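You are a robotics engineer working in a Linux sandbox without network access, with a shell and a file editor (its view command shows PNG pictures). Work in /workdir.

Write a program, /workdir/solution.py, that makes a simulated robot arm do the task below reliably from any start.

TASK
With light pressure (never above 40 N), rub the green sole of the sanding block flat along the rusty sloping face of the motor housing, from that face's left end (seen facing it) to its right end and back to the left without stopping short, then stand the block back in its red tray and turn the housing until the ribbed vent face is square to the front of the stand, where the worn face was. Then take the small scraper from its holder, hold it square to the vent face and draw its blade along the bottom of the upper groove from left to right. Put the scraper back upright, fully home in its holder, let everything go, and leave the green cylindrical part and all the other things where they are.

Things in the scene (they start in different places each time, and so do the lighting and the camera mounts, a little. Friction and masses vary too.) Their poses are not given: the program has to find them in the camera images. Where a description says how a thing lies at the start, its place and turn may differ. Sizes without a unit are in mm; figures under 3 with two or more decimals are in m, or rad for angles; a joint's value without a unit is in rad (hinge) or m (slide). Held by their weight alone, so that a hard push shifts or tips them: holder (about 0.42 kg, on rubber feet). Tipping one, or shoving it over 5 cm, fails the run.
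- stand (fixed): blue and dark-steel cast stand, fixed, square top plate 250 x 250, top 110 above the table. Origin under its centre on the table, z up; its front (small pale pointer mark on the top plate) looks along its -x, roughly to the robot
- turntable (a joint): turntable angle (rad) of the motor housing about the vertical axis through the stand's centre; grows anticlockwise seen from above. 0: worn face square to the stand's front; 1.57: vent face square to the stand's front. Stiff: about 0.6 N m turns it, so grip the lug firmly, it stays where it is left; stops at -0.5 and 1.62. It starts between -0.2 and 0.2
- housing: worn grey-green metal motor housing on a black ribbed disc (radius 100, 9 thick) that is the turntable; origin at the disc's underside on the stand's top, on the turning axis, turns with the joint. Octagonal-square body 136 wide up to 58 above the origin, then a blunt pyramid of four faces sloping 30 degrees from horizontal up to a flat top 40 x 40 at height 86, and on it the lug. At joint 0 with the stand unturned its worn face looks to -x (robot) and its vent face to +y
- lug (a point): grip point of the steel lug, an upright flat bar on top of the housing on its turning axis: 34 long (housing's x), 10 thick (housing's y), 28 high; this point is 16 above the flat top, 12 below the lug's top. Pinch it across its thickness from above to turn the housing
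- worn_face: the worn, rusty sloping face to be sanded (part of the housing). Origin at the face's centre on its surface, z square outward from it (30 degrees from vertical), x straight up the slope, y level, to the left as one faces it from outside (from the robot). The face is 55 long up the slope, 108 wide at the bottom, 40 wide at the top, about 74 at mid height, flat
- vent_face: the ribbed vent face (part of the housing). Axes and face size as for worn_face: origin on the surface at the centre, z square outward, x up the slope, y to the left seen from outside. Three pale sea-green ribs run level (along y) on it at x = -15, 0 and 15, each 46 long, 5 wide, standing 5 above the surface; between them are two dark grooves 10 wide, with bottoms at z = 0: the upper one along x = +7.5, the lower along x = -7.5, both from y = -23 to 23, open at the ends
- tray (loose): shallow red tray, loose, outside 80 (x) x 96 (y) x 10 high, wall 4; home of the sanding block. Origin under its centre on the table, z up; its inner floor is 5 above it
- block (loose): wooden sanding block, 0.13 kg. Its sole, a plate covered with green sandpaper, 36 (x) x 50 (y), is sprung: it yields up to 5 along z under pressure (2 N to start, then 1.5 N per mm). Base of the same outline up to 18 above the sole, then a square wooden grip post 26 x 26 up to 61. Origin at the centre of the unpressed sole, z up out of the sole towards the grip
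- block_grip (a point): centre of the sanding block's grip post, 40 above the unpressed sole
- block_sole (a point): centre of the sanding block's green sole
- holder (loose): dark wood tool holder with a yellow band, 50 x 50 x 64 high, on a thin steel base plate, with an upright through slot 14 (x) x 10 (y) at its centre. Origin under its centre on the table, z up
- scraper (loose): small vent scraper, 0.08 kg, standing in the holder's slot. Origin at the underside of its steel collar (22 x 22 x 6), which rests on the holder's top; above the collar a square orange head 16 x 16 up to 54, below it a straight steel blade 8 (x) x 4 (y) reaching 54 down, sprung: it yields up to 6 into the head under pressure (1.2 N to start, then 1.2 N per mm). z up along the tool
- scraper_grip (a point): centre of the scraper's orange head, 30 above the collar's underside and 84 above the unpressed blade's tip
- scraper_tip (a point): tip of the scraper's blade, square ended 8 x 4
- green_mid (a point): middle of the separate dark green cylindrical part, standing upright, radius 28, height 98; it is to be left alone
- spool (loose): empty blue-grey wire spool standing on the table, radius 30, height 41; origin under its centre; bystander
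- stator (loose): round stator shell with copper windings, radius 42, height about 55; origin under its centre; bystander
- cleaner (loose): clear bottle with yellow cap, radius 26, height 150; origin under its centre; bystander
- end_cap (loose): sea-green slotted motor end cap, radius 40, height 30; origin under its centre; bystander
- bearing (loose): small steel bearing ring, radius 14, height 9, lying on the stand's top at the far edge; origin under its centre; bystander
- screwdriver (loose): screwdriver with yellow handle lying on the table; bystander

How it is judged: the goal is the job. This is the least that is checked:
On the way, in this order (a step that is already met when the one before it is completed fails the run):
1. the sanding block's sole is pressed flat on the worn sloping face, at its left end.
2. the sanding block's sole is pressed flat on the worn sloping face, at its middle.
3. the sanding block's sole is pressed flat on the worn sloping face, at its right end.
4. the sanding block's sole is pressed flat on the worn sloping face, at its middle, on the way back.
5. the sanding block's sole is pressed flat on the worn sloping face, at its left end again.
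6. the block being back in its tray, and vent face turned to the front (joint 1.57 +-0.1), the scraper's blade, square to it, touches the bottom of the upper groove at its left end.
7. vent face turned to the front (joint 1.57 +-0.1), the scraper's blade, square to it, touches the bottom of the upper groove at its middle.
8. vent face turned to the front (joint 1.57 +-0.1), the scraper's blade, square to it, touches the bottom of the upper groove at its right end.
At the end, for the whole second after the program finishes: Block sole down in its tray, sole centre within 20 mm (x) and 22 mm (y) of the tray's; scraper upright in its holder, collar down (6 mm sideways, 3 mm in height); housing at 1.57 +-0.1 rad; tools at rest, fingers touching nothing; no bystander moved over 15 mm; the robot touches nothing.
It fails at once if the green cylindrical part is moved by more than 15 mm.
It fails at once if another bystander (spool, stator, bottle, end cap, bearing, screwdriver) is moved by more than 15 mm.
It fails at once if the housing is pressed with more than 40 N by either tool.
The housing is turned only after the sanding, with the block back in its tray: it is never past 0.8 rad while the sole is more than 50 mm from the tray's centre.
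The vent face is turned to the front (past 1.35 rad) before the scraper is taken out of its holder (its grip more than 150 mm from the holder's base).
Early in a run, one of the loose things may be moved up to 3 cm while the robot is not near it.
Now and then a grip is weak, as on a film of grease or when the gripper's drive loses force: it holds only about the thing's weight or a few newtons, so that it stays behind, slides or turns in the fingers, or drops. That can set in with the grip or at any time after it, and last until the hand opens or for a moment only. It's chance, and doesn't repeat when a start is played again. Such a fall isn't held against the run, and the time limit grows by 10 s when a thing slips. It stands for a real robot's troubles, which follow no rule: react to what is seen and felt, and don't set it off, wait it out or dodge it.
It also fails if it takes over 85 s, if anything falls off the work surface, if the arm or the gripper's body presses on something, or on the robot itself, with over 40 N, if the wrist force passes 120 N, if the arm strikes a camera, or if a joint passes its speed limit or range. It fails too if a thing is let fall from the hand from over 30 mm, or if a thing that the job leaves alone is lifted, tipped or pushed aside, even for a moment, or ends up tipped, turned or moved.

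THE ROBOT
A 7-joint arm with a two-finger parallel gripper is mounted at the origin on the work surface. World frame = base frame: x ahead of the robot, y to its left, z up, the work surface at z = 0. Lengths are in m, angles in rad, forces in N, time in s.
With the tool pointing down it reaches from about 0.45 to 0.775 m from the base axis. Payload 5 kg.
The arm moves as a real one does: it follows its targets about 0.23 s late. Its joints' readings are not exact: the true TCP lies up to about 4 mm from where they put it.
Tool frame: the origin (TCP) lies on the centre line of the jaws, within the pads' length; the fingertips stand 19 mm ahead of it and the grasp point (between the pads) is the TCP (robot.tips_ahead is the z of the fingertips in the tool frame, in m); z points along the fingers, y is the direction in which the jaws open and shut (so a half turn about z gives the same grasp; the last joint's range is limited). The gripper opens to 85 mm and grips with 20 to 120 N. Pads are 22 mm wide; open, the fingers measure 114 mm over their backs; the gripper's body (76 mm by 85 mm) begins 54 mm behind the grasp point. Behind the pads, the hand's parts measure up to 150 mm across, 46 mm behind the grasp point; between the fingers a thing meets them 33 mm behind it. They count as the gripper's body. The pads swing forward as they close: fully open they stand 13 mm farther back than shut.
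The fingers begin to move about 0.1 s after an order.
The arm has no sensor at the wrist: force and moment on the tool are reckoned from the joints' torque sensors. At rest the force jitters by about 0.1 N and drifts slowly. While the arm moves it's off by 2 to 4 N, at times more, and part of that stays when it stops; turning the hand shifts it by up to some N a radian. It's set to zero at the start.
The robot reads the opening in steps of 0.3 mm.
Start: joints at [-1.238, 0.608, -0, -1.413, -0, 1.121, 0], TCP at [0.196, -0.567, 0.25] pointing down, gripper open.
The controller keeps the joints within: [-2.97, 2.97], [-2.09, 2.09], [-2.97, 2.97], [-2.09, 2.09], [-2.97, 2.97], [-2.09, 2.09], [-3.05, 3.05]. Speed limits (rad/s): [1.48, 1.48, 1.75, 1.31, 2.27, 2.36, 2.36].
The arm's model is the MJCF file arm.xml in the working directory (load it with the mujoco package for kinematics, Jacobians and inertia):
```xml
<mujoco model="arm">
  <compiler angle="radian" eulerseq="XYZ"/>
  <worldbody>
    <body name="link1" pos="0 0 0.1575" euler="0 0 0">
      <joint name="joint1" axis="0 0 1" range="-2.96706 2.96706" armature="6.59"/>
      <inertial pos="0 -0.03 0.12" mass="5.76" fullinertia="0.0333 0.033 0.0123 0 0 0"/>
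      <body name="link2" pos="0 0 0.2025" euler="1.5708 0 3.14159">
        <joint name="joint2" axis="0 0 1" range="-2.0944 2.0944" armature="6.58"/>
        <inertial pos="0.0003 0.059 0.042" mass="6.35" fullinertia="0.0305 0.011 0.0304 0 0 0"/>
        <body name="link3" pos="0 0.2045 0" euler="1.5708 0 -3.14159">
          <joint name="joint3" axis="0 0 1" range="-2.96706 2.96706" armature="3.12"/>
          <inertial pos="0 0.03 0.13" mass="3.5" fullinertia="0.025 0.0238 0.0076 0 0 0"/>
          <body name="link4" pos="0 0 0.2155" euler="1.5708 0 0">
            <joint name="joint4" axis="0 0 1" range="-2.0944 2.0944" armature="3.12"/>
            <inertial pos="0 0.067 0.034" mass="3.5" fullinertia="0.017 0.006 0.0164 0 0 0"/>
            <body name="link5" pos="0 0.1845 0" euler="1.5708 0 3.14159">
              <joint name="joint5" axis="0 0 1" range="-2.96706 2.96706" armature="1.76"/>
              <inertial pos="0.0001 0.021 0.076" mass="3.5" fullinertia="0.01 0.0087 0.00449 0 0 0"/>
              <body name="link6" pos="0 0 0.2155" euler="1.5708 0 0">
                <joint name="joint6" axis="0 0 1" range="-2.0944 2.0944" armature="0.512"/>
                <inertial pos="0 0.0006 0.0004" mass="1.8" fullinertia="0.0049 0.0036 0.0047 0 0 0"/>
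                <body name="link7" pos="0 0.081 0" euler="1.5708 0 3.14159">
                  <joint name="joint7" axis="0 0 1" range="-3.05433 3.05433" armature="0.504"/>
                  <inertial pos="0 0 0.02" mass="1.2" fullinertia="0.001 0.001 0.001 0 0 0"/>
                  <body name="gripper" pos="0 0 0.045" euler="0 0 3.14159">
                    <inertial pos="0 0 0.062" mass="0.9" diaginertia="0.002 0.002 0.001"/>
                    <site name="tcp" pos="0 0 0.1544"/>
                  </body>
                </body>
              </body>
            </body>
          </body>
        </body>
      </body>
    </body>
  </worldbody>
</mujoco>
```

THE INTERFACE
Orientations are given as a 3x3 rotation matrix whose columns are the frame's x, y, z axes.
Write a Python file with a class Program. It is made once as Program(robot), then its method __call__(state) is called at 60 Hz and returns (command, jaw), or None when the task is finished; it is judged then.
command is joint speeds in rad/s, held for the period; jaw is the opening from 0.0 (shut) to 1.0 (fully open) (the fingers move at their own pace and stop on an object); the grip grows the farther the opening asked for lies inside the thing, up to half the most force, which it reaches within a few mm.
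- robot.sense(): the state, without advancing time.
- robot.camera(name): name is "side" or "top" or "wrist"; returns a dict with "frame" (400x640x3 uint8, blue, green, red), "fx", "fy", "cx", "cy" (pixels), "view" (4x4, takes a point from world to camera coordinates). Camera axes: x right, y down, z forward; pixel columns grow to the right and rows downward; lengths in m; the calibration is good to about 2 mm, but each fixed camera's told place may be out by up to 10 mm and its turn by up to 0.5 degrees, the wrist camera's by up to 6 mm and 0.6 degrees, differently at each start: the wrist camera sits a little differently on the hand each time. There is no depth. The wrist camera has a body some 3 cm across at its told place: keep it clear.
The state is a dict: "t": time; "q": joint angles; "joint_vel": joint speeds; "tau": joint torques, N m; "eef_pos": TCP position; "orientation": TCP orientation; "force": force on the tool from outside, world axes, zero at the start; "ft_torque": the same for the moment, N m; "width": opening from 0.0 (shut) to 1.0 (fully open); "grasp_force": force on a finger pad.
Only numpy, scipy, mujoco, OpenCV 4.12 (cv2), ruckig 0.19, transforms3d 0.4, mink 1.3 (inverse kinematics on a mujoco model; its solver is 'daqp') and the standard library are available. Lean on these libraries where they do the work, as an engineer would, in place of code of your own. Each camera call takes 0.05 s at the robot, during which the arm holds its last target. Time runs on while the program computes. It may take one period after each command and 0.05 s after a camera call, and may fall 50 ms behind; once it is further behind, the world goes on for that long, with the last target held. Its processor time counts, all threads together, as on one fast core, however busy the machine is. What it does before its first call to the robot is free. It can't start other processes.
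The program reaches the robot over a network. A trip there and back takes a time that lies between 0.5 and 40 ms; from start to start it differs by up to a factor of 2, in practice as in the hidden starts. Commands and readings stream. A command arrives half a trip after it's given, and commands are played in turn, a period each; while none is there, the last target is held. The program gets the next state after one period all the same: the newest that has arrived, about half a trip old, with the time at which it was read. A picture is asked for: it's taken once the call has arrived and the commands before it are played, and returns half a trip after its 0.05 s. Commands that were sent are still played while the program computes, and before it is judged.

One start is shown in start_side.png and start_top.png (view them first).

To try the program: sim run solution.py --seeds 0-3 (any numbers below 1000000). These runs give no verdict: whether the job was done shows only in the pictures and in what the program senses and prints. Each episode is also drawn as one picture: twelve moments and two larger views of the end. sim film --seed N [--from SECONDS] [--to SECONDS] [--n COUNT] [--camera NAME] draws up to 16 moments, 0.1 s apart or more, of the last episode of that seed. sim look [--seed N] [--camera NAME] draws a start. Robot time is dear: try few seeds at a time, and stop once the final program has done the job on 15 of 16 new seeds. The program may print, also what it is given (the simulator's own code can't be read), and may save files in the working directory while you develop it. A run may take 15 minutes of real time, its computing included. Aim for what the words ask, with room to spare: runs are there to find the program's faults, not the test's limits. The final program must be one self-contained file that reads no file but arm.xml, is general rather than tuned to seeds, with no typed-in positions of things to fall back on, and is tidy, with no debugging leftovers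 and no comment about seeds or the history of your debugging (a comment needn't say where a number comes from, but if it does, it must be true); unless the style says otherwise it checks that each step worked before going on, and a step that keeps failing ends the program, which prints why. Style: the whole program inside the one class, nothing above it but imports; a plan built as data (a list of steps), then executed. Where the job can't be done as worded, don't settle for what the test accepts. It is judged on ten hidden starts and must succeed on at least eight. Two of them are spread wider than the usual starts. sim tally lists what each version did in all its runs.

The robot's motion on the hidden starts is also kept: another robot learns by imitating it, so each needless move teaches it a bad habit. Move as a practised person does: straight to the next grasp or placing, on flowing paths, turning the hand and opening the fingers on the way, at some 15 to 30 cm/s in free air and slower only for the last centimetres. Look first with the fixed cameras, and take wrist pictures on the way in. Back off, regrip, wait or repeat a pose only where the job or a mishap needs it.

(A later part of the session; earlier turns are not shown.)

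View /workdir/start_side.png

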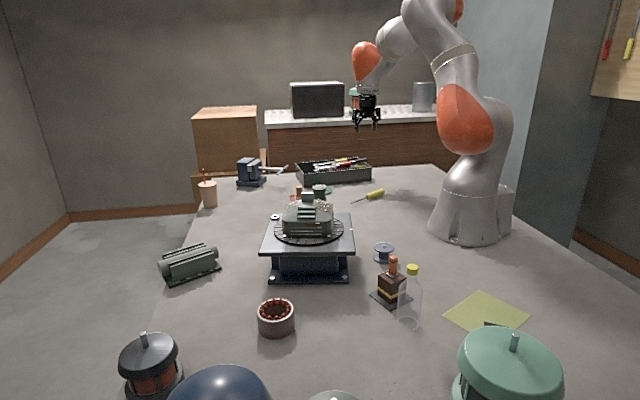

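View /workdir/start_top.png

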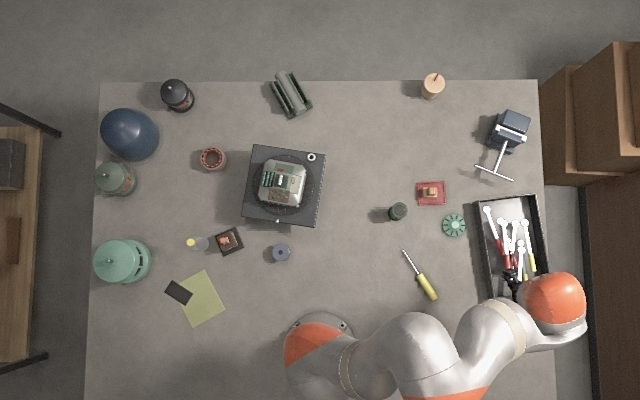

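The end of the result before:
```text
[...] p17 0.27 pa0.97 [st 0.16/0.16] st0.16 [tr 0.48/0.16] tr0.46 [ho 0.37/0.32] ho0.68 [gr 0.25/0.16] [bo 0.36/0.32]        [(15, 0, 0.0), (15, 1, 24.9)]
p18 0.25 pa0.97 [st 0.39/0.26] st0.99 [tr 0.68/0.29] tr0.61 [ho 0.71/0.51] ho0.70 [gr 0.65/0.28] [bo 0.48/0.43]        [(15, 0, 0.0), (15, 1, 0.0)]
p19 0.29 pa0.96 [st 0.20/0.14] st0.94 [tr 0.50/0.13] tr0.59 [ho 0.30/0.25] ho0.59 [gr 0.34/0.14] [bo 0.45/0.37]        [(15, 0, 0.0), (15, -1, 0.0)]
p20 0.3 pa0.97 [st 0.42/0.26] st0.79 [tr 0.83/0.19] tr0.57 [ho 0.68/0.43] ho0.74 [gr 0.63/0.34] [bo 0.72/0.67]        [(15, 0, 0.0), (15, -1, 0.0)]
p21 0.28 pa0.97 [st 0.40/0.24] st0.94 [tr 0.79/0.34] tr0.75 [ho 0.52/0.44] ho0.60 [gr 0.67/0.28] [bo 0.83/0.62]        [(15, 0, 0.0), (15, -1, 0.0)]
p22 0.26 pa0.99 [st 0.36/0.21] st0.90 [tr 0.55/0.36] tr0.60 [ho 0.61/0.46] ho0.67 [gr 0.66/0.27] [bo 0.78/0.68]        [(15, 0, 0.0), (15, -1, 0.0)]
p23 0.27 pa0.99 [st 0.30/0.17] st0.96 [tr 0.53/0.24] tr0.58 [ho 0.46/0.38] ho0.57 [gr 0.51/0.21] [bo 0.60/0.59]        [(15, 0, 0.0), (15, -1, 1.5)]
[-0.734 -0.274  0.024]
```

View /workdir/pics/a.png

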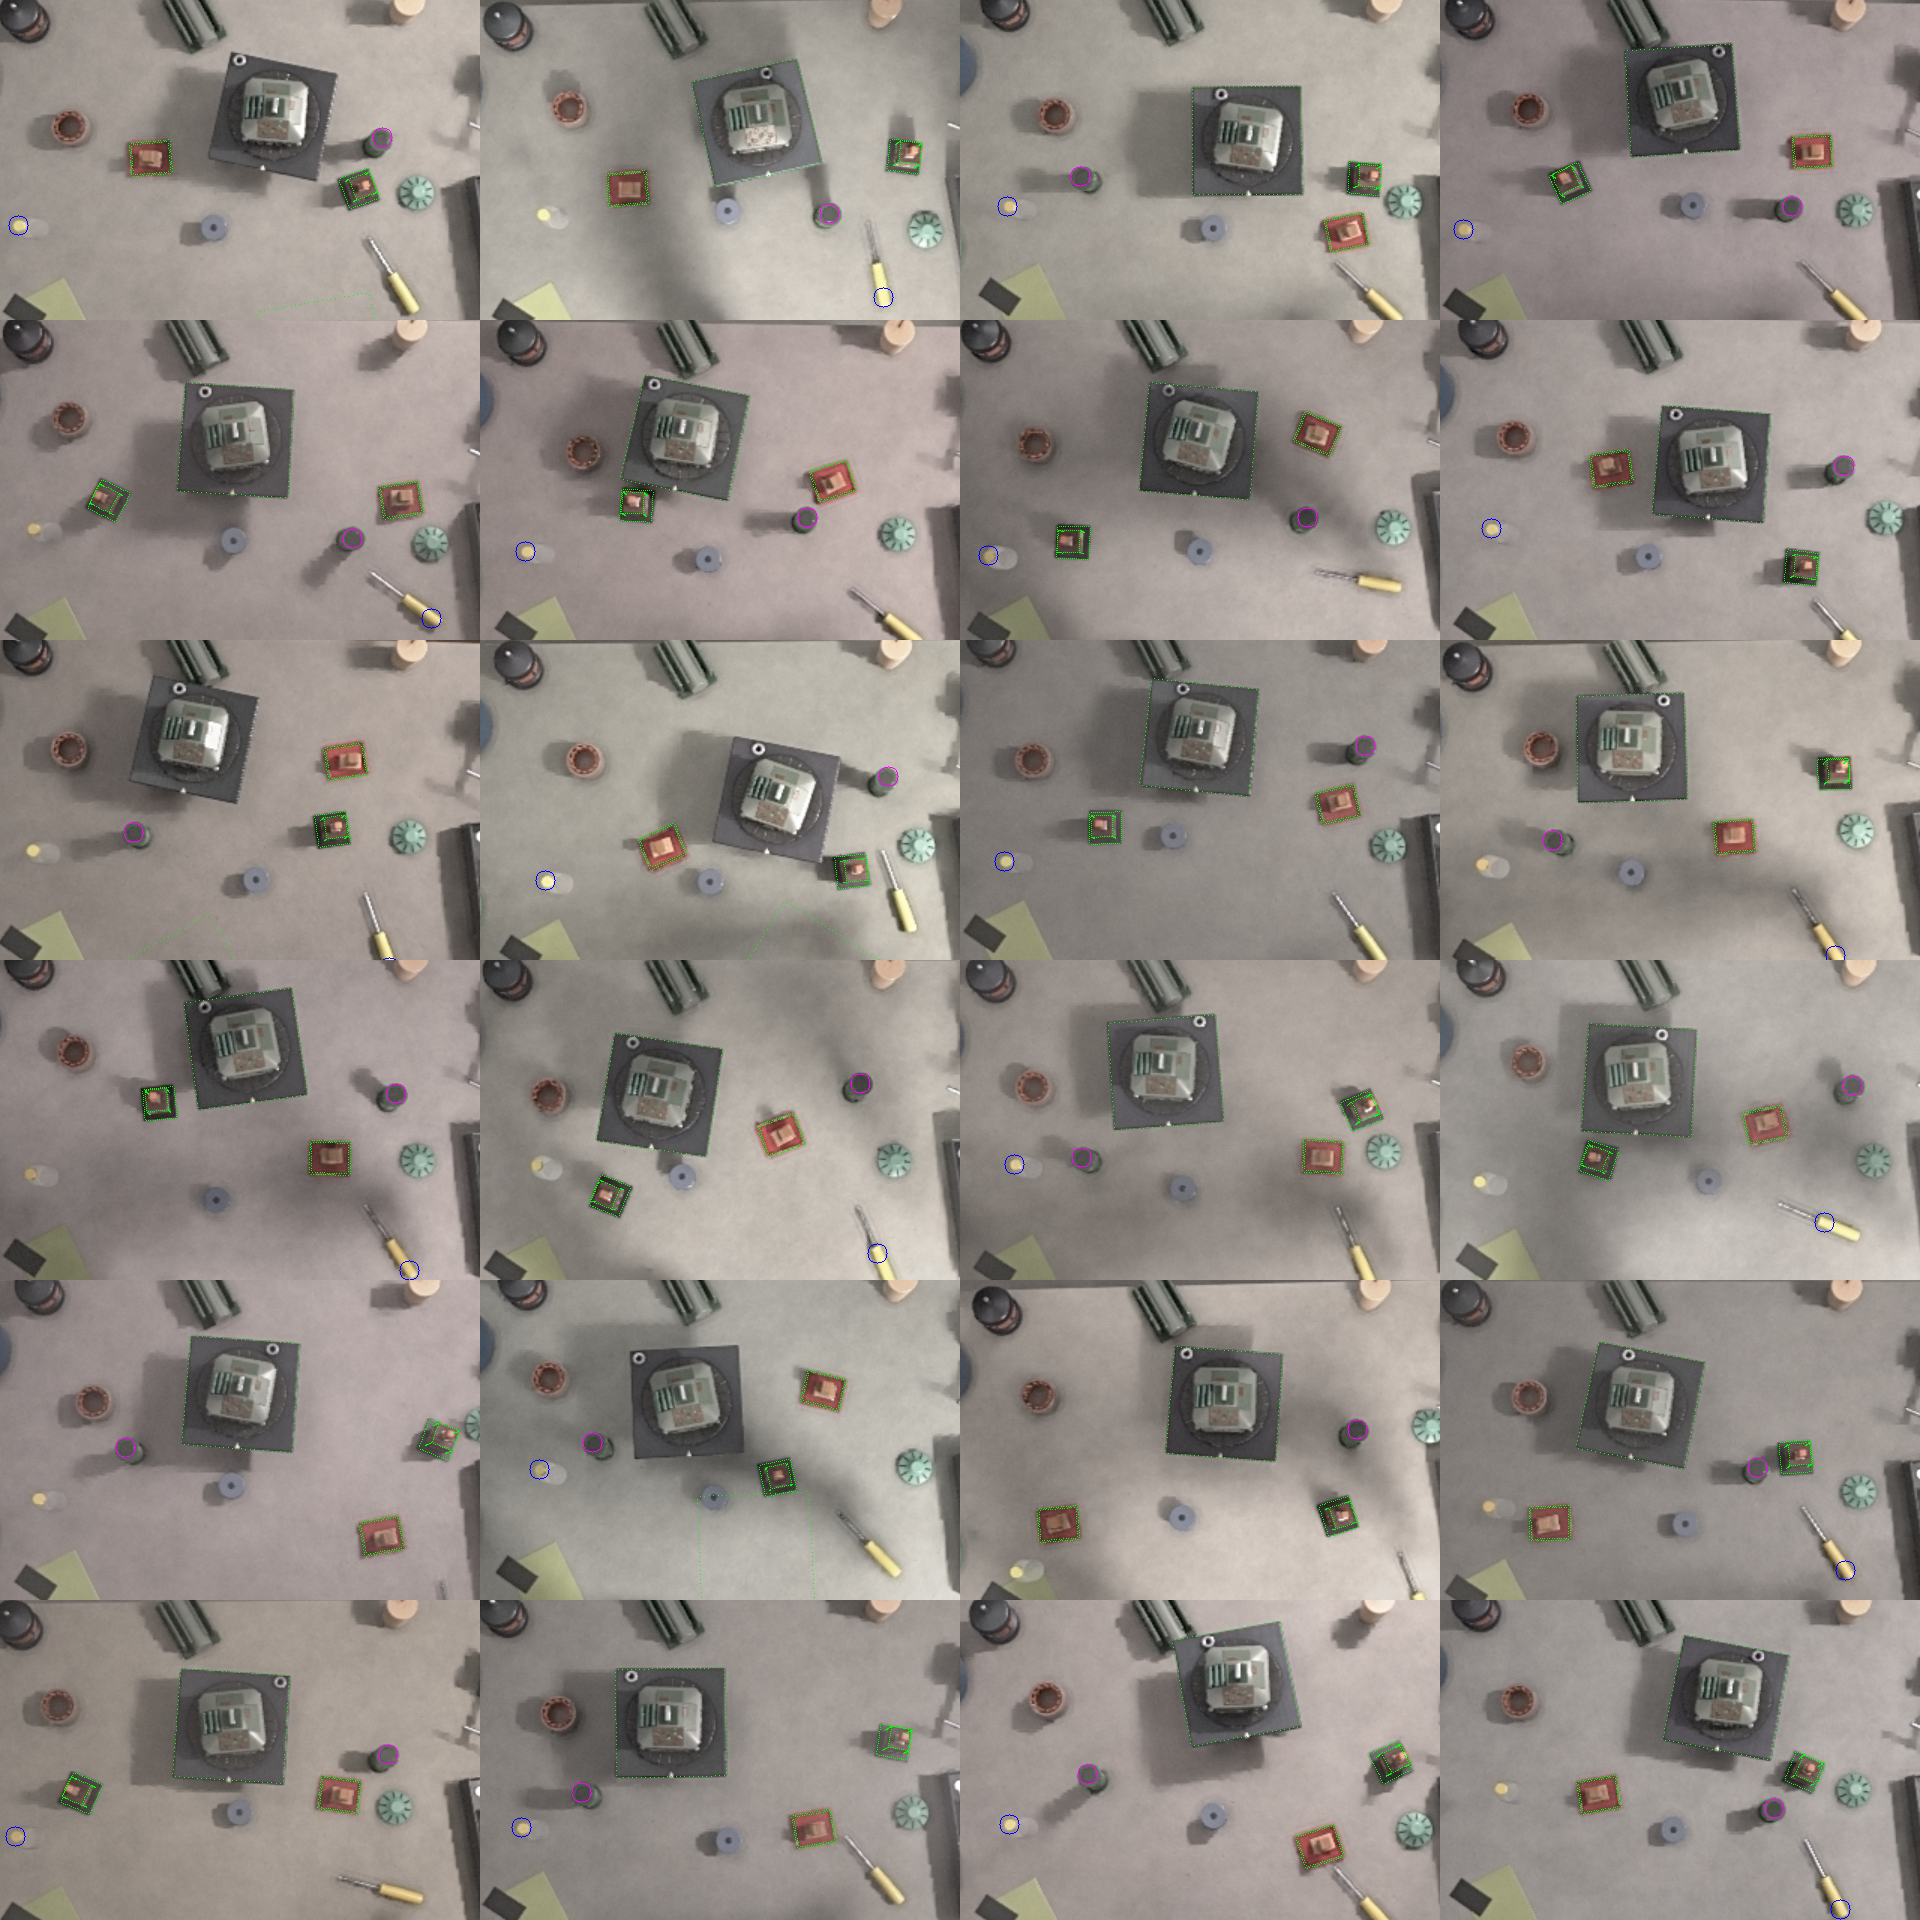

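```bash
cd /workdir; python - <<'E'
s=open('solution.py').read()
a=s.index("        red, yellow = cv2.split(cv2.warpP"); b=s.index("        places = corner")
s=s[:a]+'''        plan = cv2.warpPerspective(self.tints(pic), lens @ pic["view"][:3] @ plane, size,
                                   flags=cv2.WARP_INVERSE_MAP | cv2.INTER_LINEAR)
        red, yellow, light = cv2.split(plan - np.median(plan[::4, ::4], axis=(0, 1)))
        radius = np.hypot(*np.mgrid[-20:21, -20:21]) * cell

        def mean(image, inner, outer):
            mask = np.float32((radius >= inner) & (radius <= outer))
            return cv2.filter2D(image, -1, mask / mask.sum())

        def alike(redness, yellowness):
            tolerance = 0.03 + 0.35 * float(np.hypot(redness, yellowness))
            return np.exp(-0.5 * ((red - redness) ** 2 + (yellow - yellowness) ** 2) / tolerance ** 2)

        likeness = [mean(alike(*ring[2:]), *ring[:2]) for ring in rings] + [mean(alike(0, 0), *around)]
        if dark:
            likeness.append(np.clip((mean(light, *around) - mean(light, *dark)) / 0.3, 0, 1))
        else:
            likeness.append(np.clip(1 - 8 * mean(alike(*rings[-1][2:]), *around), 0, 1))
'''+s[b:]
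s=s.replace("height, rings = self.COLOUR_RINGS[name]","height, rings, dark, around = self.LOOKS[name]").replace("rings[-1][1] / 20","around[1] / 20")
a=s.index("    # How things look"); b=s.index("    class Mishap")
s=s[:a]+'''    # How things look from above: height, rings of colour (inner and outer radius, redness, yellowness),
    # the ring that is darker than the table, if any, and the ring of bare table around.
    LOOKS = {
        "stand": (0.12, [(0, 0.06, -0.03, 0.03), (0.105, 0.122, -0.02, -0.06)], (0.09, 0.12), (0.18, 0.2)),
        "tray": (0.01, [(0, 0.014, 0.2, 0.1), (0.03, 0.04, 0.42, -0.02)], None, (0.066, 0.08)),
        "holder": (0.07, [(0, 0.012, 0.21, 0.09), (0.012, 0.024, 0.16, 0.06)], (0.018, 0.034), (0.05, 0.065)),
        "green": (0.07, [(0, 0.016, -0.06, 0.02), (0.016, 0.027, -0.11, 0.05)], (0, 0.025), (0.04, 0.06)),
        "bottle": (0.15, [(0, 0.011, 0.02, 0.3)], None, (0.024, 0.05))}

'''+s[b:]
s=s.replace('''"""Redness and yellowness of each pixel,''','''"""Redness, yellowness and lightness of each pixel,''').replace("[[0, -1, 1], [-1, 1, 0]]","[[0, -1, 1], [-1, 1, 0], [1 / 3] * 3]").replace(".tolist(), 0, 0))",".tolist(), 0))").replace("shape.colour(*cv2.split(crop(self.tints(pic))))","shape.colour(*cv2.split(crop(self.tints(pic)))[:2])")
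open('solution.py','w').write(s)
E
OMP_NUM_THREADS=1 python dev/t4.py
```

View /workdir/pics/a.png

```text
p00 0.34 pa0.95 [st 0.48/0.19] st0.99 [tr 0.39/0.13] tr0.62 [ho 0.80/0.50] ho0.58 [gr 0.68/0.31] [bo 0.31/0.05]        [(15, 0, 0.0), (15, -1, 0.0)]
p01 0.32 pa0.97 [st 0.52/0.24] st0.83 [tr 0.37/0.15] tr0.58 [ho 0.65/0.45] ho0.72 [gr 0.70/0.33] [bo 0.26/0.09]        [(15, 0, 0.0), (15, -1, 0.0)]
p02 0.32 pa0.97 [st 0.50/0.28] st0.95 [tr 0.35/0.15] tr0.62 [ho 0.72/0.45] ho0.60 [gr 0.65/0.34] [bo 0.27/0.04]        [(15, 0, 1.3), (15, -1, 0.0)]
p03 0.33 pa0.99 [st 0.30/0.25] st0.94 [tr 0.21/0.14] tr0.67 [ho 0.73/0.56] ho0.56 [gr 0.75/0.25] [bo 0.28/0.05]        [(15, 0, 0.0), (15, -1, 0.0)]
p04 0.33 pa0.97 [st 0.52/0.20] st0.98 [tr 0.29/0.08] tr0.58 [ho 0.73/0.50] ho0.69 [gr 0.74/0.37] [bo 0.28/0.03]        [(15, 0, 0.0), (15, -1, 0.0)]
p05 0.35 pa0.97 [st 0.23/0.18] st0.93 [tr 0.30/0.09] tr0.62 [ho 0.55/0.37] ho0.70 [gr 0.67/0.28] [bo 0.27/0.03]        [(15, 0, 0.0), (15, -1, 22.9)]
p06 0.36 pa0.73 [st 0.43/0.24] st1.00 [tr 0.35/0.11] tr0.46 [ho 0.70/0.54] ho0.61 [gr 0.79/0.25] [bo 0.28/0.08]        [(15, 0, 0.0), (15, 1, 0.0)]
p07 0.34 pa0.96 [st 0.50/0.22] st0.99 [tr 0.33/0.14] tr0.66 [ho 0.76/0.54] ho0.63 [gr 0.72/0.36] [bo 0.32/0.05]        [(15, 0, 0.0), (15, 1, 0.0)]
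p08 0.33 pa0.99 [st 0.34/0.22] st0.94 [tr 0.29/0.10] tr0.69 [ho 0.82/0.39] ho0.74 [gr 0.80/0.22] [bo 0.30/0.06]        [(15, 0, 0.0), (15, -1, 0.0)]
p09 0.33 pa0.97 [st 0.42/0.21] st0.95 [tr 0.30/0.14] tr0.64 [ho 0.78/0.40] ho0.75 [gr 0.60/0.39] [bo 0.26/0.04]        [(22, 0, 0.0), (22, 1, 0.0)]
p10 0.32 pa0.97 [st 0.48/0.19] st0.88 [tr 0.36/0.11] tr0.62 [ho 0.73/0.46] ho0.69 [gr 0.65/0.32] [bo 0.29/0.04]        [(15, 0, 0.0), (15, -1, 0.0)]
p11 0.32 pa0.94 [st 0.46/0.15] st0.93 [tr 0.33/0.16] tr0.64 [ho 0.76/0.41] ho0.62 [gr 0.71/0.22] [bo 0.27/0.05]        [(15, 0, 0.0), (15, -1, 0.0)]
p12 0.33 pa0.94 [st 0.33/0.22] st0.96 [tr 0.34/0.13] tr0.61 [ho 0.79/0.56] ho0.48 [gr 0.73/0.25] [bo 0.29/0.04]        [(15, 0, 1.9), (15, -1, 0.0)]
p13 0.34 pa0.97 [st 0.49/0.19] st0.99 [tr 0.26/0.13] tr0.67 [ho 0.73/0.49] ho0.79 [gr 0.59/0.40] [bo 0.28/0.05]        [(15, 0, 0.0), (15, -1, 1.6)]
p14 0.34 pa0.86 [st 0.49/0.15] st0.80 [tr 0.39/0.09] tr0.58 [ho 0.57/0.45] ho0.59 [gr 0.77/0.34] [bo 0.27/0.04]        [(15, 0, 0.0), (15, -1, 0.0)]
p15 0.35 pa0.97 [st 0.42/0.19] st0.97 [tr 0.35/0.10] tr0.57 [ho 0.80/0.47] ho0.56 [gr 0.57/0.36] [bo 0.27/0.03]        [(15, 0, 0.0), (15, -1, 17.4)]
p16 0.36 pa0.95 [st 0.42/0.18] st1.00 [tr 0.33/0.07] tr0.60 [ho 0.48/0.39] ho0.65 [gr 0.69/0.32] [bo 0.30/0.16]        [(15, 0, 0.0), (15, -1, 0.0)]
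p17 0.38 pa0.97 [st 0.51/0.24] st0.96 [tr 0.35/0.16] tr0.46 [ho 0.76/0.47] ho0.67 [gr 0.62/0.36] [bo 0.28/0.04]        [(15, 0, 0.0), (15, 1, 0.0)]
p18 0.38 pa0.97 [st 0.46/0.25] st0.99 [tr 0.33/0.11] tr0.61 [ho 0.72/0.52] ho0.70 [gr 0.68/0.28] [bo 0.05/0.04]        [(15, 0, 0.0), (15, 1, 0.0)]
p19 0.38 pa0.96 [st 0.50/0.21] st0.95 [tr 0.36/0.10] tr0.59 [ho 0.79/0.36] ho0.59 [gr 0.69/0.37] [bo 0.23/0.04]        [(15, -1, 5.9), (15, -1, 0.0)]
p20 0.33 pa0.97 [st 0.49/0.18] st0.79 [tr 0.39/0.06] tr0.57 [ho 0.72/0.39] ho0.74 [gr 0.67/0.39] [bo 0.24/0.07]        [(15, 0, 0.2), (15, -1, 0.0)]
p21 0.38 pa0.97 [st 0.47/0.24] st0.94 [tr 0.37/0.12] tr0.75 [ho 0.38/0.24] ho0.70 [gr 0.72/0.30] [bo 0.28/0.06]        [(15, 0, 0.0), (15, -1, 0.0)]
p22 0.34 pa0.99 [st 0.43/0.18] st0.90 [tr 0.27/0.15] tr0.61 [ho 0.71/0.54] ho0.69 [gr 0.75/0.31] [bo 0.29/0.05]        [(15, 0, 0.0), (15, -1, 0.0)]
p23 0.36 pa0.99 [st 0.50/0.21] st0.96 [tr 0.34/0.15] tr0.58 [ho 0.80/0.57] ho0.57 [gr 0.70/0.30] [bo 0.28/0.04]        [(15, 0, 0.0), (15, -1, 1.5)]
[-0.734 -0.274  0.024]
```

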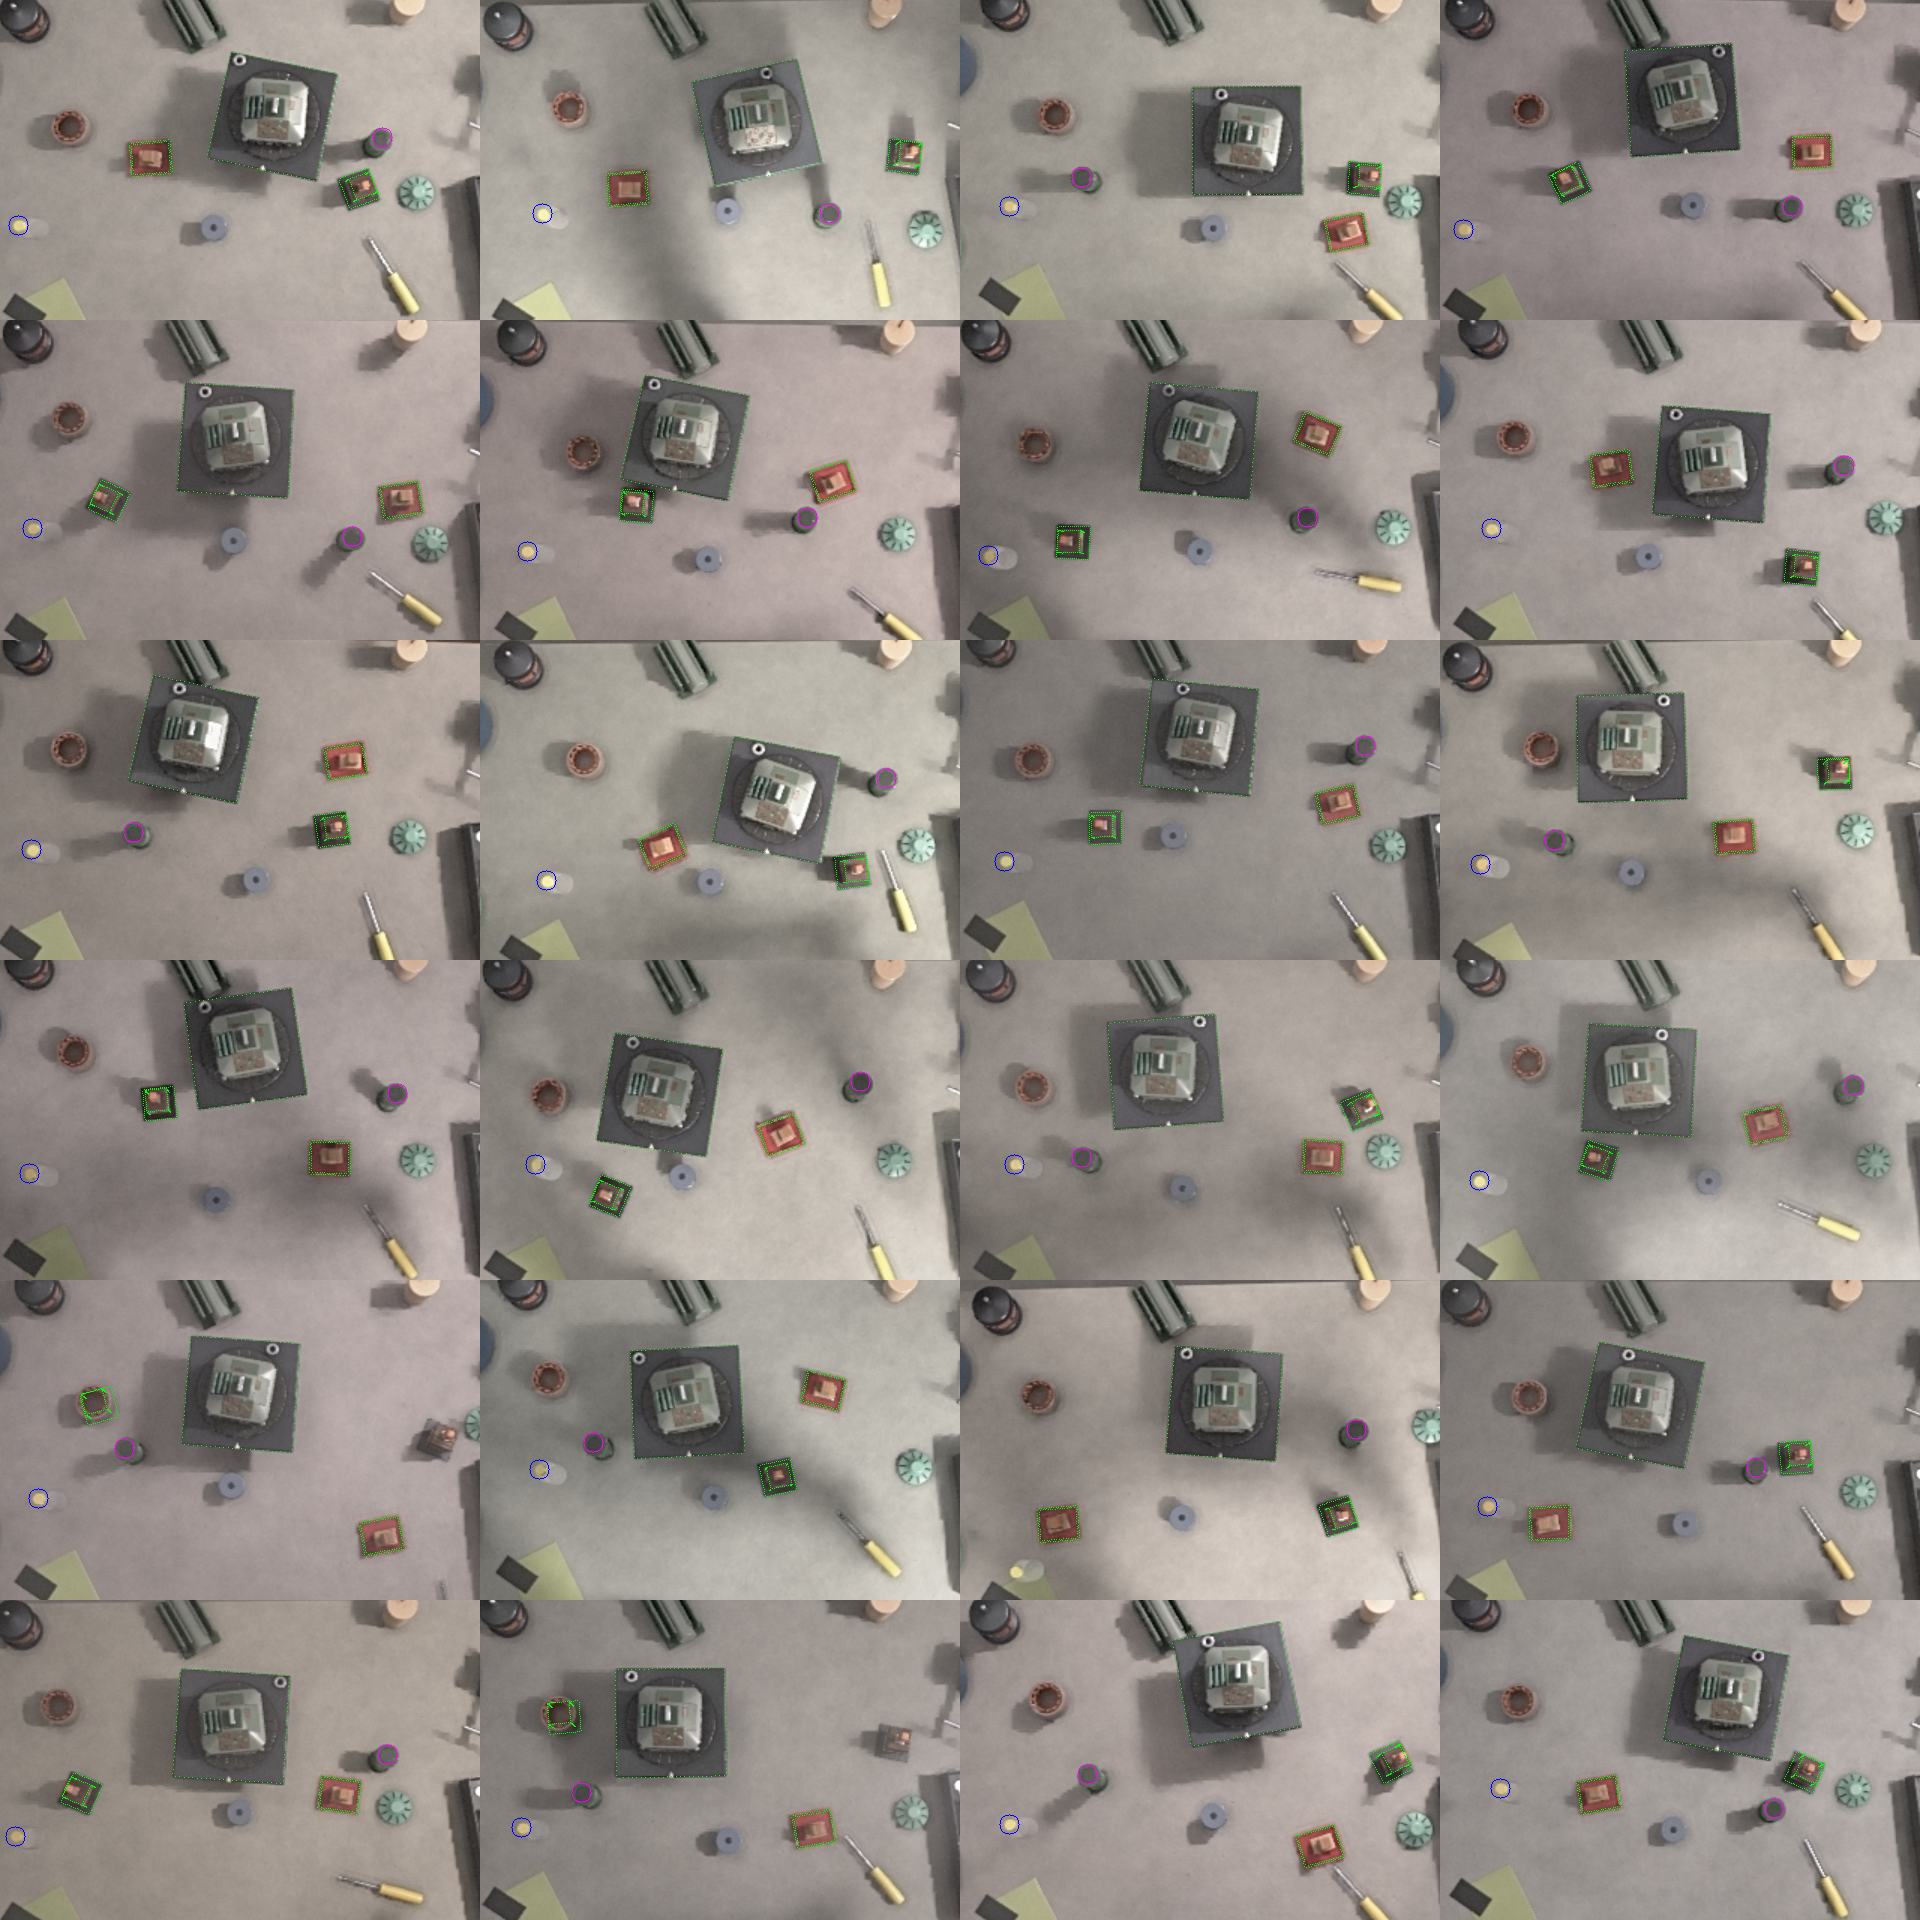

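```bash
cd /workdir; python - <<'E'
s=open('solution.py').read()
s=s.replace('''        "holder": (0.07, [(0''','''        "stator": (0.05, [(0.021, 0.03, 0.28, 0.07), (0.03, 0.039, 0.2, 0.05)], (0, 0.016), (0.055, 0.07)),
        "holder": (0.07, [(0''')
s=s.replace('''[(0, 0.06, -0.03, 0.03), (0.105, 0.122, -0.02, -0.06)], (0.09, 0.12)''','''[(0, 0.06, -0.03, 0.03), (0.09, 0.122, -0.02, -0.04)], (0.09, 0.12)''')
s=s.replace("def spot(self, pic, name):","def spot(self, pic, name, taken):").replace('''        best = np.unravel_index(np.argmax(score)''','''        for xy, clear in taken:
            score *= np.linalg.norm(places - xy, axis=2) > clear
        best = np.unravel_index(np.argmax(score)''')
s=s.replace("np.clip((mean(light, *around) - mean(light, *dark)) / 0.3, 0, 1)","np.clip((mean(light, *around) - mean(light, *dark)) / 0.3, 0, 1)")
s=s.replace('''        pic = self.picture("top")
''','''        pic, places = self.picture("top"), {}
        for name in self.LOOKS:
            taken = [(xy, 0.14 if other == "stand" else 0.05) for other, xy in places.items()]
            if (xy := self.spot(pic, name, taken)) is not None:
                places[name] = xy
''').replace('''            xy = self.spot(pic, name)
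            if xy is None:''','''            if name not in places:''').replace("self.frame((*xy, height)","self.frame((*places[name], height)")
s=s.replace('''[(xy, radius, height) for name, radius, height in (("green", 0.028, 0.098), ("bottle", 0.026, 0.15))
                      if (xy := self.spot(pic, name)) is not None]''','''[(places[name], *size) for name, size in self.BYSTANDERS.items() if name in places]''')
s=s.replace('''    TRIES = 4
''','''    TRIES = 4
    BYSTANDERS = {"green": (0.028, 0.098), "bottle": (0.026, 0.150), "stator": (0.042, 0.055)}  # radius, height
''')
open('solution.py','w').write(s)
E
OMP_NUM_THREADS=1 python dev/t4.py | cut -c1-170
cat > dev/tail.py <<'E'


import pickle, os
_P = Program
class Program(_P):
    def __init__(s, robot):
        super().__init__(robot); s.log=[]; s.pics=[]; s.fits=[]; s.notes=[]; s.step=''
        for n in ('survey','take','rub','stow','turn','finish','find'):
            if hasattr(s,n): setattr(s,n,s.wrap(n,getattr(s,n)))
    def wrap(s,n,f):
        def g(*a):
            s.step=' '.join((n,*a)); s.notes.append((s.state['t'],s.step)); yield from f(*a)
        return g
    def picture(s,camera='wrist'):
        p=super().picture(camera); p['t']=s.state['t']; p['i']=len(s.pics); p['step']=s.step; p['w']=s.width(); p['at']=dict(s.at); p['grip']=(s.held,s.grip,s.quarter); s.pics.append(p); return p
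    def fit(s,pic,name,guesses,reach,doubt):
        scr=list(pic['screens'])
        r=yield from super().fit(pic,name,guesses,reach,doubt)
        s.fits.append(dict(i=pic['i'],name=name,guesses=guesses,reach=reach,doubt=doubt,pose=r[0],q=r[1],screens=scr,t=s.state['t'])); return r
    def dump(s):
        for p in s.pics: p.pop('tints',0); p.pop('light',0)
        tag='%d_%d'%tuple(np.round(s.at['stand'][:2,3]*1000))
        pickle.dump(dict(log=s.log,pics=s.pics,fits=s.fits,notes=s.notes,mount=s.mount),open(f'/workdir/data/r_{tag}.pkl','wb'))
        print('tag',tag,' '.join(f'{t:.1f}:{n}' for t,n in s.notes))
    def __call__(s,st):
        try: r=super().__call__(st)
        except Exception:
            import traceback; print(traceback.format_exc()[-1500:]); r=None
        if r is None or st['t']>94: s.dump(); return None
        s.log.append(dict(st,lead=s.lead,jaw=s.jaw,step=s.step,qt=s.arm.q.copy())); return r
E
cat > dev/run.sh <<'E'
cd /workdir; cat solution.py dev/tail.py $2 > dev/logged.py; sim run dev/logged.py --seeds $1
E
cat > dev/show.py <<'E'
import sys; sys.path[:0]=['.','dev']
from solution import *; import pickle; from plot import plot
np.set_printoptions(precision=1,suppress=True,linewidth=170)
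s=Program(None); D=pickle.load(open(f'data/r_{sys.argv[1]}.pkl','rb'))
t0,t1=(float(sys.argv[2]),float(sys.argv[3])) if len(sys.argv)>3 else (0,999)
L=[l for l in D['log'] if t0<=l['t']<=t1]; G=lambda k:np.array([l[k] for l in L]); t=G('t')
v=np.linalg.norm(np.gradient(G('eef_pos'),t+np.arange(len(t))*1e-6,axis=0),axis=1).clip(0,.4)
plot(t,[('F',G('force')),('M',G('ft_torque')),('speed',v),('z',np.c_[G('eef_pos')[:,2],G('lead')[:,2]]),('w mm, grasp N',np.c_[G('width')*85,G('grasp_force')]),('q',G('q'))],'pics/b.png',H=190)
ims=[]
for p in D['pics']:
    if not t0<=p['t']<=t1: continue
    fs=[f for f in D['fits'] if f['i']==p['i']]; pts=[]
    for f in fs:
        p['screens']=f['screens']; seen,uv,n=s.outline(p,s.shapes[f['name']],f['pose']); pts.append(uv[seen])
        T=f['pose']; ex=''
        if p['grip'][0]==f['name']: g=np.linalg.inv(p['hand'])@T@p['grip'][2].T; ex=f"grip {g[:3,3]*1000} pitch {np.degrees(np.arctan2(-g[0,2],-g[2,2])):.1f}"
        print(f"{p['t']:5.1f} +{f['t']-p['t']:.2f} {p['step']:13s} {f['name']:8s} q={f['q']:.2f}",T[:3,3]*1000,f'{s.yaw(T):.3f}',ex)
    if p['i']<2: continue
    a=np.vstack(pts) if pts and sum(map(len,pts)) else np.array([[0,0],[640,400.]]); c=(a.min(0)+a.max(0))/2; S=380; k=S/(np.ptp(a,axis=0).max()+40)
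    M=np.array([[k,0,S/2-k*c[0]],[0,k,S/2-k*c[1]]]); im=cv2.warpAffine(p['frame'],M,(S,S),flags=cv2.INTER_CUBIC)
    for q,col in zip(pts,[(0,255,0),(255,255,0),(255,0,255)]*9):
        for u in q: cv2.circle(im,tuple(((M@np.r_[u,1])*8).astype(int).tolist()),7,col,-1,cv2.LINE_AA,3)
    cv2.putText(im,f"{p['t']:.1f} {p['step']}",(3,14),0,.5,(0,255,255)); ims.append(im)
ims=ims[:25]
while len(ims)%5: ims.append(ims[0]*0)
if ims: cv2.imwrite('pics/a.png',np.vstack([np.hstack(ims[i:i+5]) for i in range(0,len(ims),5)]))
E
bash dev/run.sh 0
```

```text
p00 0.53 pa0.95 [st 0.48/0.24] [tr 0.39/0.13] [st 0.80/0.18] [ho 0.80/0.06] [gr 0.68/0.31] [bo 0.31/0.05] st0.99 tr0.62 ho0.58        [(15, 0, 0.0), (15, -1, 0.0)]
p01 0.53 pa0.97 [st 0.53/0.30] [tr 0.37/0.15] [st 0.85/0.17] [ho 0.65/0.04] [gr 0.70/0.33] [bo 0.26/0.09] st0.84 tr0.58 ho0.72        [(15, 0, 0.0), (15, -1, 0.0)]
p02 0.49 pa0.97 [st 0.49/0.33] [tr 0.35/0.15] [st 0.85/0.25] [ho 0.72/0.11] [gr 0.65/0.34] [bo 0.27/0.04] st0.95 tr0.62 ho0.60        [(15, 0, 1.3), (15, -1, 0.0)]
p03 0.48 pa0.99 [st 0.32/0.30] [tr 0.21/0.14] [st 0.78/0.16] [ho 0.73/0.11] [gr 0.75/0.25] [bo 0.28/0.05] st0.49 tr0.67 ho0.56        [(15, 0, 0.0), (15, -1, 0.0)]
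p04 0.47 pa0.97 [st 0.52/0.23] [tr 0.29/0.08] [st 0.63/0.17] [ho 0.73/0.26] [gr 0.74/0.37] [bo 0.28/0.03] st0.98 tr0.58 ho0.69        [(15, 0, 0.0), (15, -1, 0.0)]
p05 0.51 pa0.97 [st 0.25/0.23] [tr 0.30/0.09] [st 0.66/0.09] [ho 0.55/0.05] [gr 0.67/0.28] [bo 0.27/0.03] st0.95 tr0.62 ho0.70        [(15, 0, 0.0), (15, -1, 22.9)]
p06 0.51 pa0.73 [st 0.41/0.27] [tr 0.35/0.11] [st 0.79/0.20] [ho 0.70/0.07] [gr 0.79/0.25] [bo 0.28/0.08] st1.00 tr0.46 ho0.61        [(15, 0, 0.0), (15, 1, 0.0)]
p07 0.52 pa0.96 [st 0.49/0.24] [tr 0.33/0.14] [st 0.81/0.24] [ho 0.76/0.12] [gr 0.72/0.36] [bo 0.32/0.05] st0.99 tr0.66 ho0.63        [(15, 0, 0.0), (15, 1, 0.0)]
p08 0.51 pa0.99 [st 0.33/0.27] [tr 0.29/0.10] [st 0.69/0.19] [ho 0.82/0.12] [gr 0.80/0.22] [bo 0.30/0.06] st0.94 tr0.69 ho0.74        [(15, 0, 0.0), (15, -1, 0.0)]
p09 0.44 pa0.97 [st 0.39/0.24] [tr 0.30/0.14] [st 0.81/0.19] [ho 0.78/0.11] [gr 0.60/0.39] [bo 0.26/0.04] st0.94 tr0.64 ho0.75        [(22, 0, 0.0), (22, 1, 0.0)]
p10 0.44 pa0.97 [st 0.54/0.25] [tr 0.36/0.11] [st 0.78/0.17] [ho 0.73/0.08] [gr 0.65/0.32] [bo 0.29/0.04] st0.88 tr0.62 ho0.69        [(15, 0, 0.0), (15, -1, 0.0)]
p11 0.44 pa0.94 [st 0.43/0.18] [tr 0.33/0.16] [st 0.81/0.33] [ho 0.76/0.19] [gr 0.71/0.22] [bo 0.27/0.05] st0.93 tr0.64 ho0.62        [(15, 0, 0.0), (15, -1, 0.0)]
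p12 0.46 pa0.94 [st 0.35/0.27] [tr 0.34/0.13] [st 0.83/0.18] [ho 0.79/0.21] [gr 0.73/0.25] [bo 0.29/0.04] st0.97 tr0.61 ho0.48        [(15, 0, 1.9), (15, -1, 0.0)]
p13 0.45 pa0.97 [st 0.47/0.24] [tr 0.26/0.13] [st 0.79/0.18] [ho 0.73/0.05] [gr 0.59/0.40] [bo 0.28/0.05] st0.99 tr0.67 ho0.79        [(15, 0, 0.0), (15, -1, 1.6)]
p14 0.49 pa0.86 [st 0.44/0.19] [tr 0.39/0.09] [st 0.71/0.14] [ho 0.57/0.13] [gr 0.77/0.34] [bo 0.27/0.04] st0.80 tr0.58 ho0.59        [(15, 0, 0.0), (15, -1, 0.0)]
p15 0.49 pa0.97 [st 0.49/0.23] [tr 0.35/0.10] [st 0.73/0.17] [ho 0.80/0.09] [gr 0.57/0.36] [bo 0.27/0.03] st0.97 tr0.57 ho0.56        [(15, 0, 0.0), (15, -1, 17.4)]
p16 0.46 pa0.95 [st 0.44/0.23] [tr 0.33/0.07] [st 0.59/0.14] [ho 0.39/0.11] [gr 0.69/0.32] [bo 0.30/0.16] st1.00 tr0.60 ho0.69        [(15, 0, 0.0), (15, -1, 0.0)]
p17 0.46 pa0.97 [st 0.49/0.26] [tr 0.35/0.16] [st 0.82/0.23] [ho 0.76/0.05] [gr 0.62/0.36] [bo 0.28/0.04] st0.96 tr0.46 ho0.67        [(15, 0, 0.0), (15, 1, 0.0)]
p18 0.44 pa0.97 [st 0.42/0.29] [tr 0.33/0.11] [st 0.76/0.26] [ho 0.72/0.06] [gr 0.68/0.28] [bo 0.05/0.04] st0.99 tr0.61 ho0.70        [(15, 0, 0.0), (15, 1, 0.0)]
p19 0.45 pa0.96 [st 0.56/0.26] [tr 0.36/0.10] [st 0.66/0.21] [ho 0.79/0.08] [gr 0.69/0.37] [bo 0.23/0.04] st0.93 tr0.59 ho0.59        [(15, -1, 5.9), (15, -1, 0.0)]
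p20 0.49 pa0.97 [st 0.45/0.22] [tr 0.39/0.06] [st 0.53/0.17] [ho 0.72/0.07] [gr 0.67/0.39] [bo 0.24/0.07] st0.79 tr0.57 ho0.74        [(15, 0, 0.2), (15, -1, 0.0)]
p21 0.49 pa0.97 [st 0.53/0.29] [tr 0.37/0.12] [st 0.78/0.11] [ho 0.24/0.13] [gr 0.72/0.30] [bo 0.28/0.06] st0.97 tr0.75 ho0.57        [(15, 0, 0.0), (15, -1, 0.0)]
p22 0.68 pa0.99 [st 0.42/0.23] [tr 0.27/0.15] [st 0.79/0.16] [ho 0.71/0.08] [gr 0.75/0.31] [bo 0.29/0.05] st0.90 tr0.61 ho0.69        [(15, 0, 0.0), (15, -1, 0.0)]
p23 0.53 pa0.99 [st 0.45/0.26] [tr 0.34/0.15] [st 0.82/0.20] [ho 0.80/0.15] [gr 0.70/0.30] [bo 0.28/0.04] st0.96 tr0.58 ho0.57        [(15, 0, 0.0), (15, -1, 1.5)]
[-0.734 -0.274  0.024]
seed 0: ran (27.7 s, 0.2 s of it while the program computed)
  peaks (forces smoothed over 0.04 s; joint_speed as a share of its limit): {'wrist_N': 98.48, 'joint_speed': 0.79}
  printed:
    15.0 s, rub block: the block slipped in the fingers during the stroke
    18.9 s, stow block: the block does not stand in the tray
    23.2 s, stow block: met something on the way down
    24.9 s, stow block: met something on the way down
    26.4 s, stow block: met something on the way down
    Giving up: this step keeps failing.
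    tag 635_-84 0.0:survey 0.0:take block 6.0:rub block 15.0:stow block 18.9:take block 21.5:stow block 23.2:stow block 24.9:stow block
seed 0 drawn, picture: /workdir/pics/film_27_0.png
1 run
```

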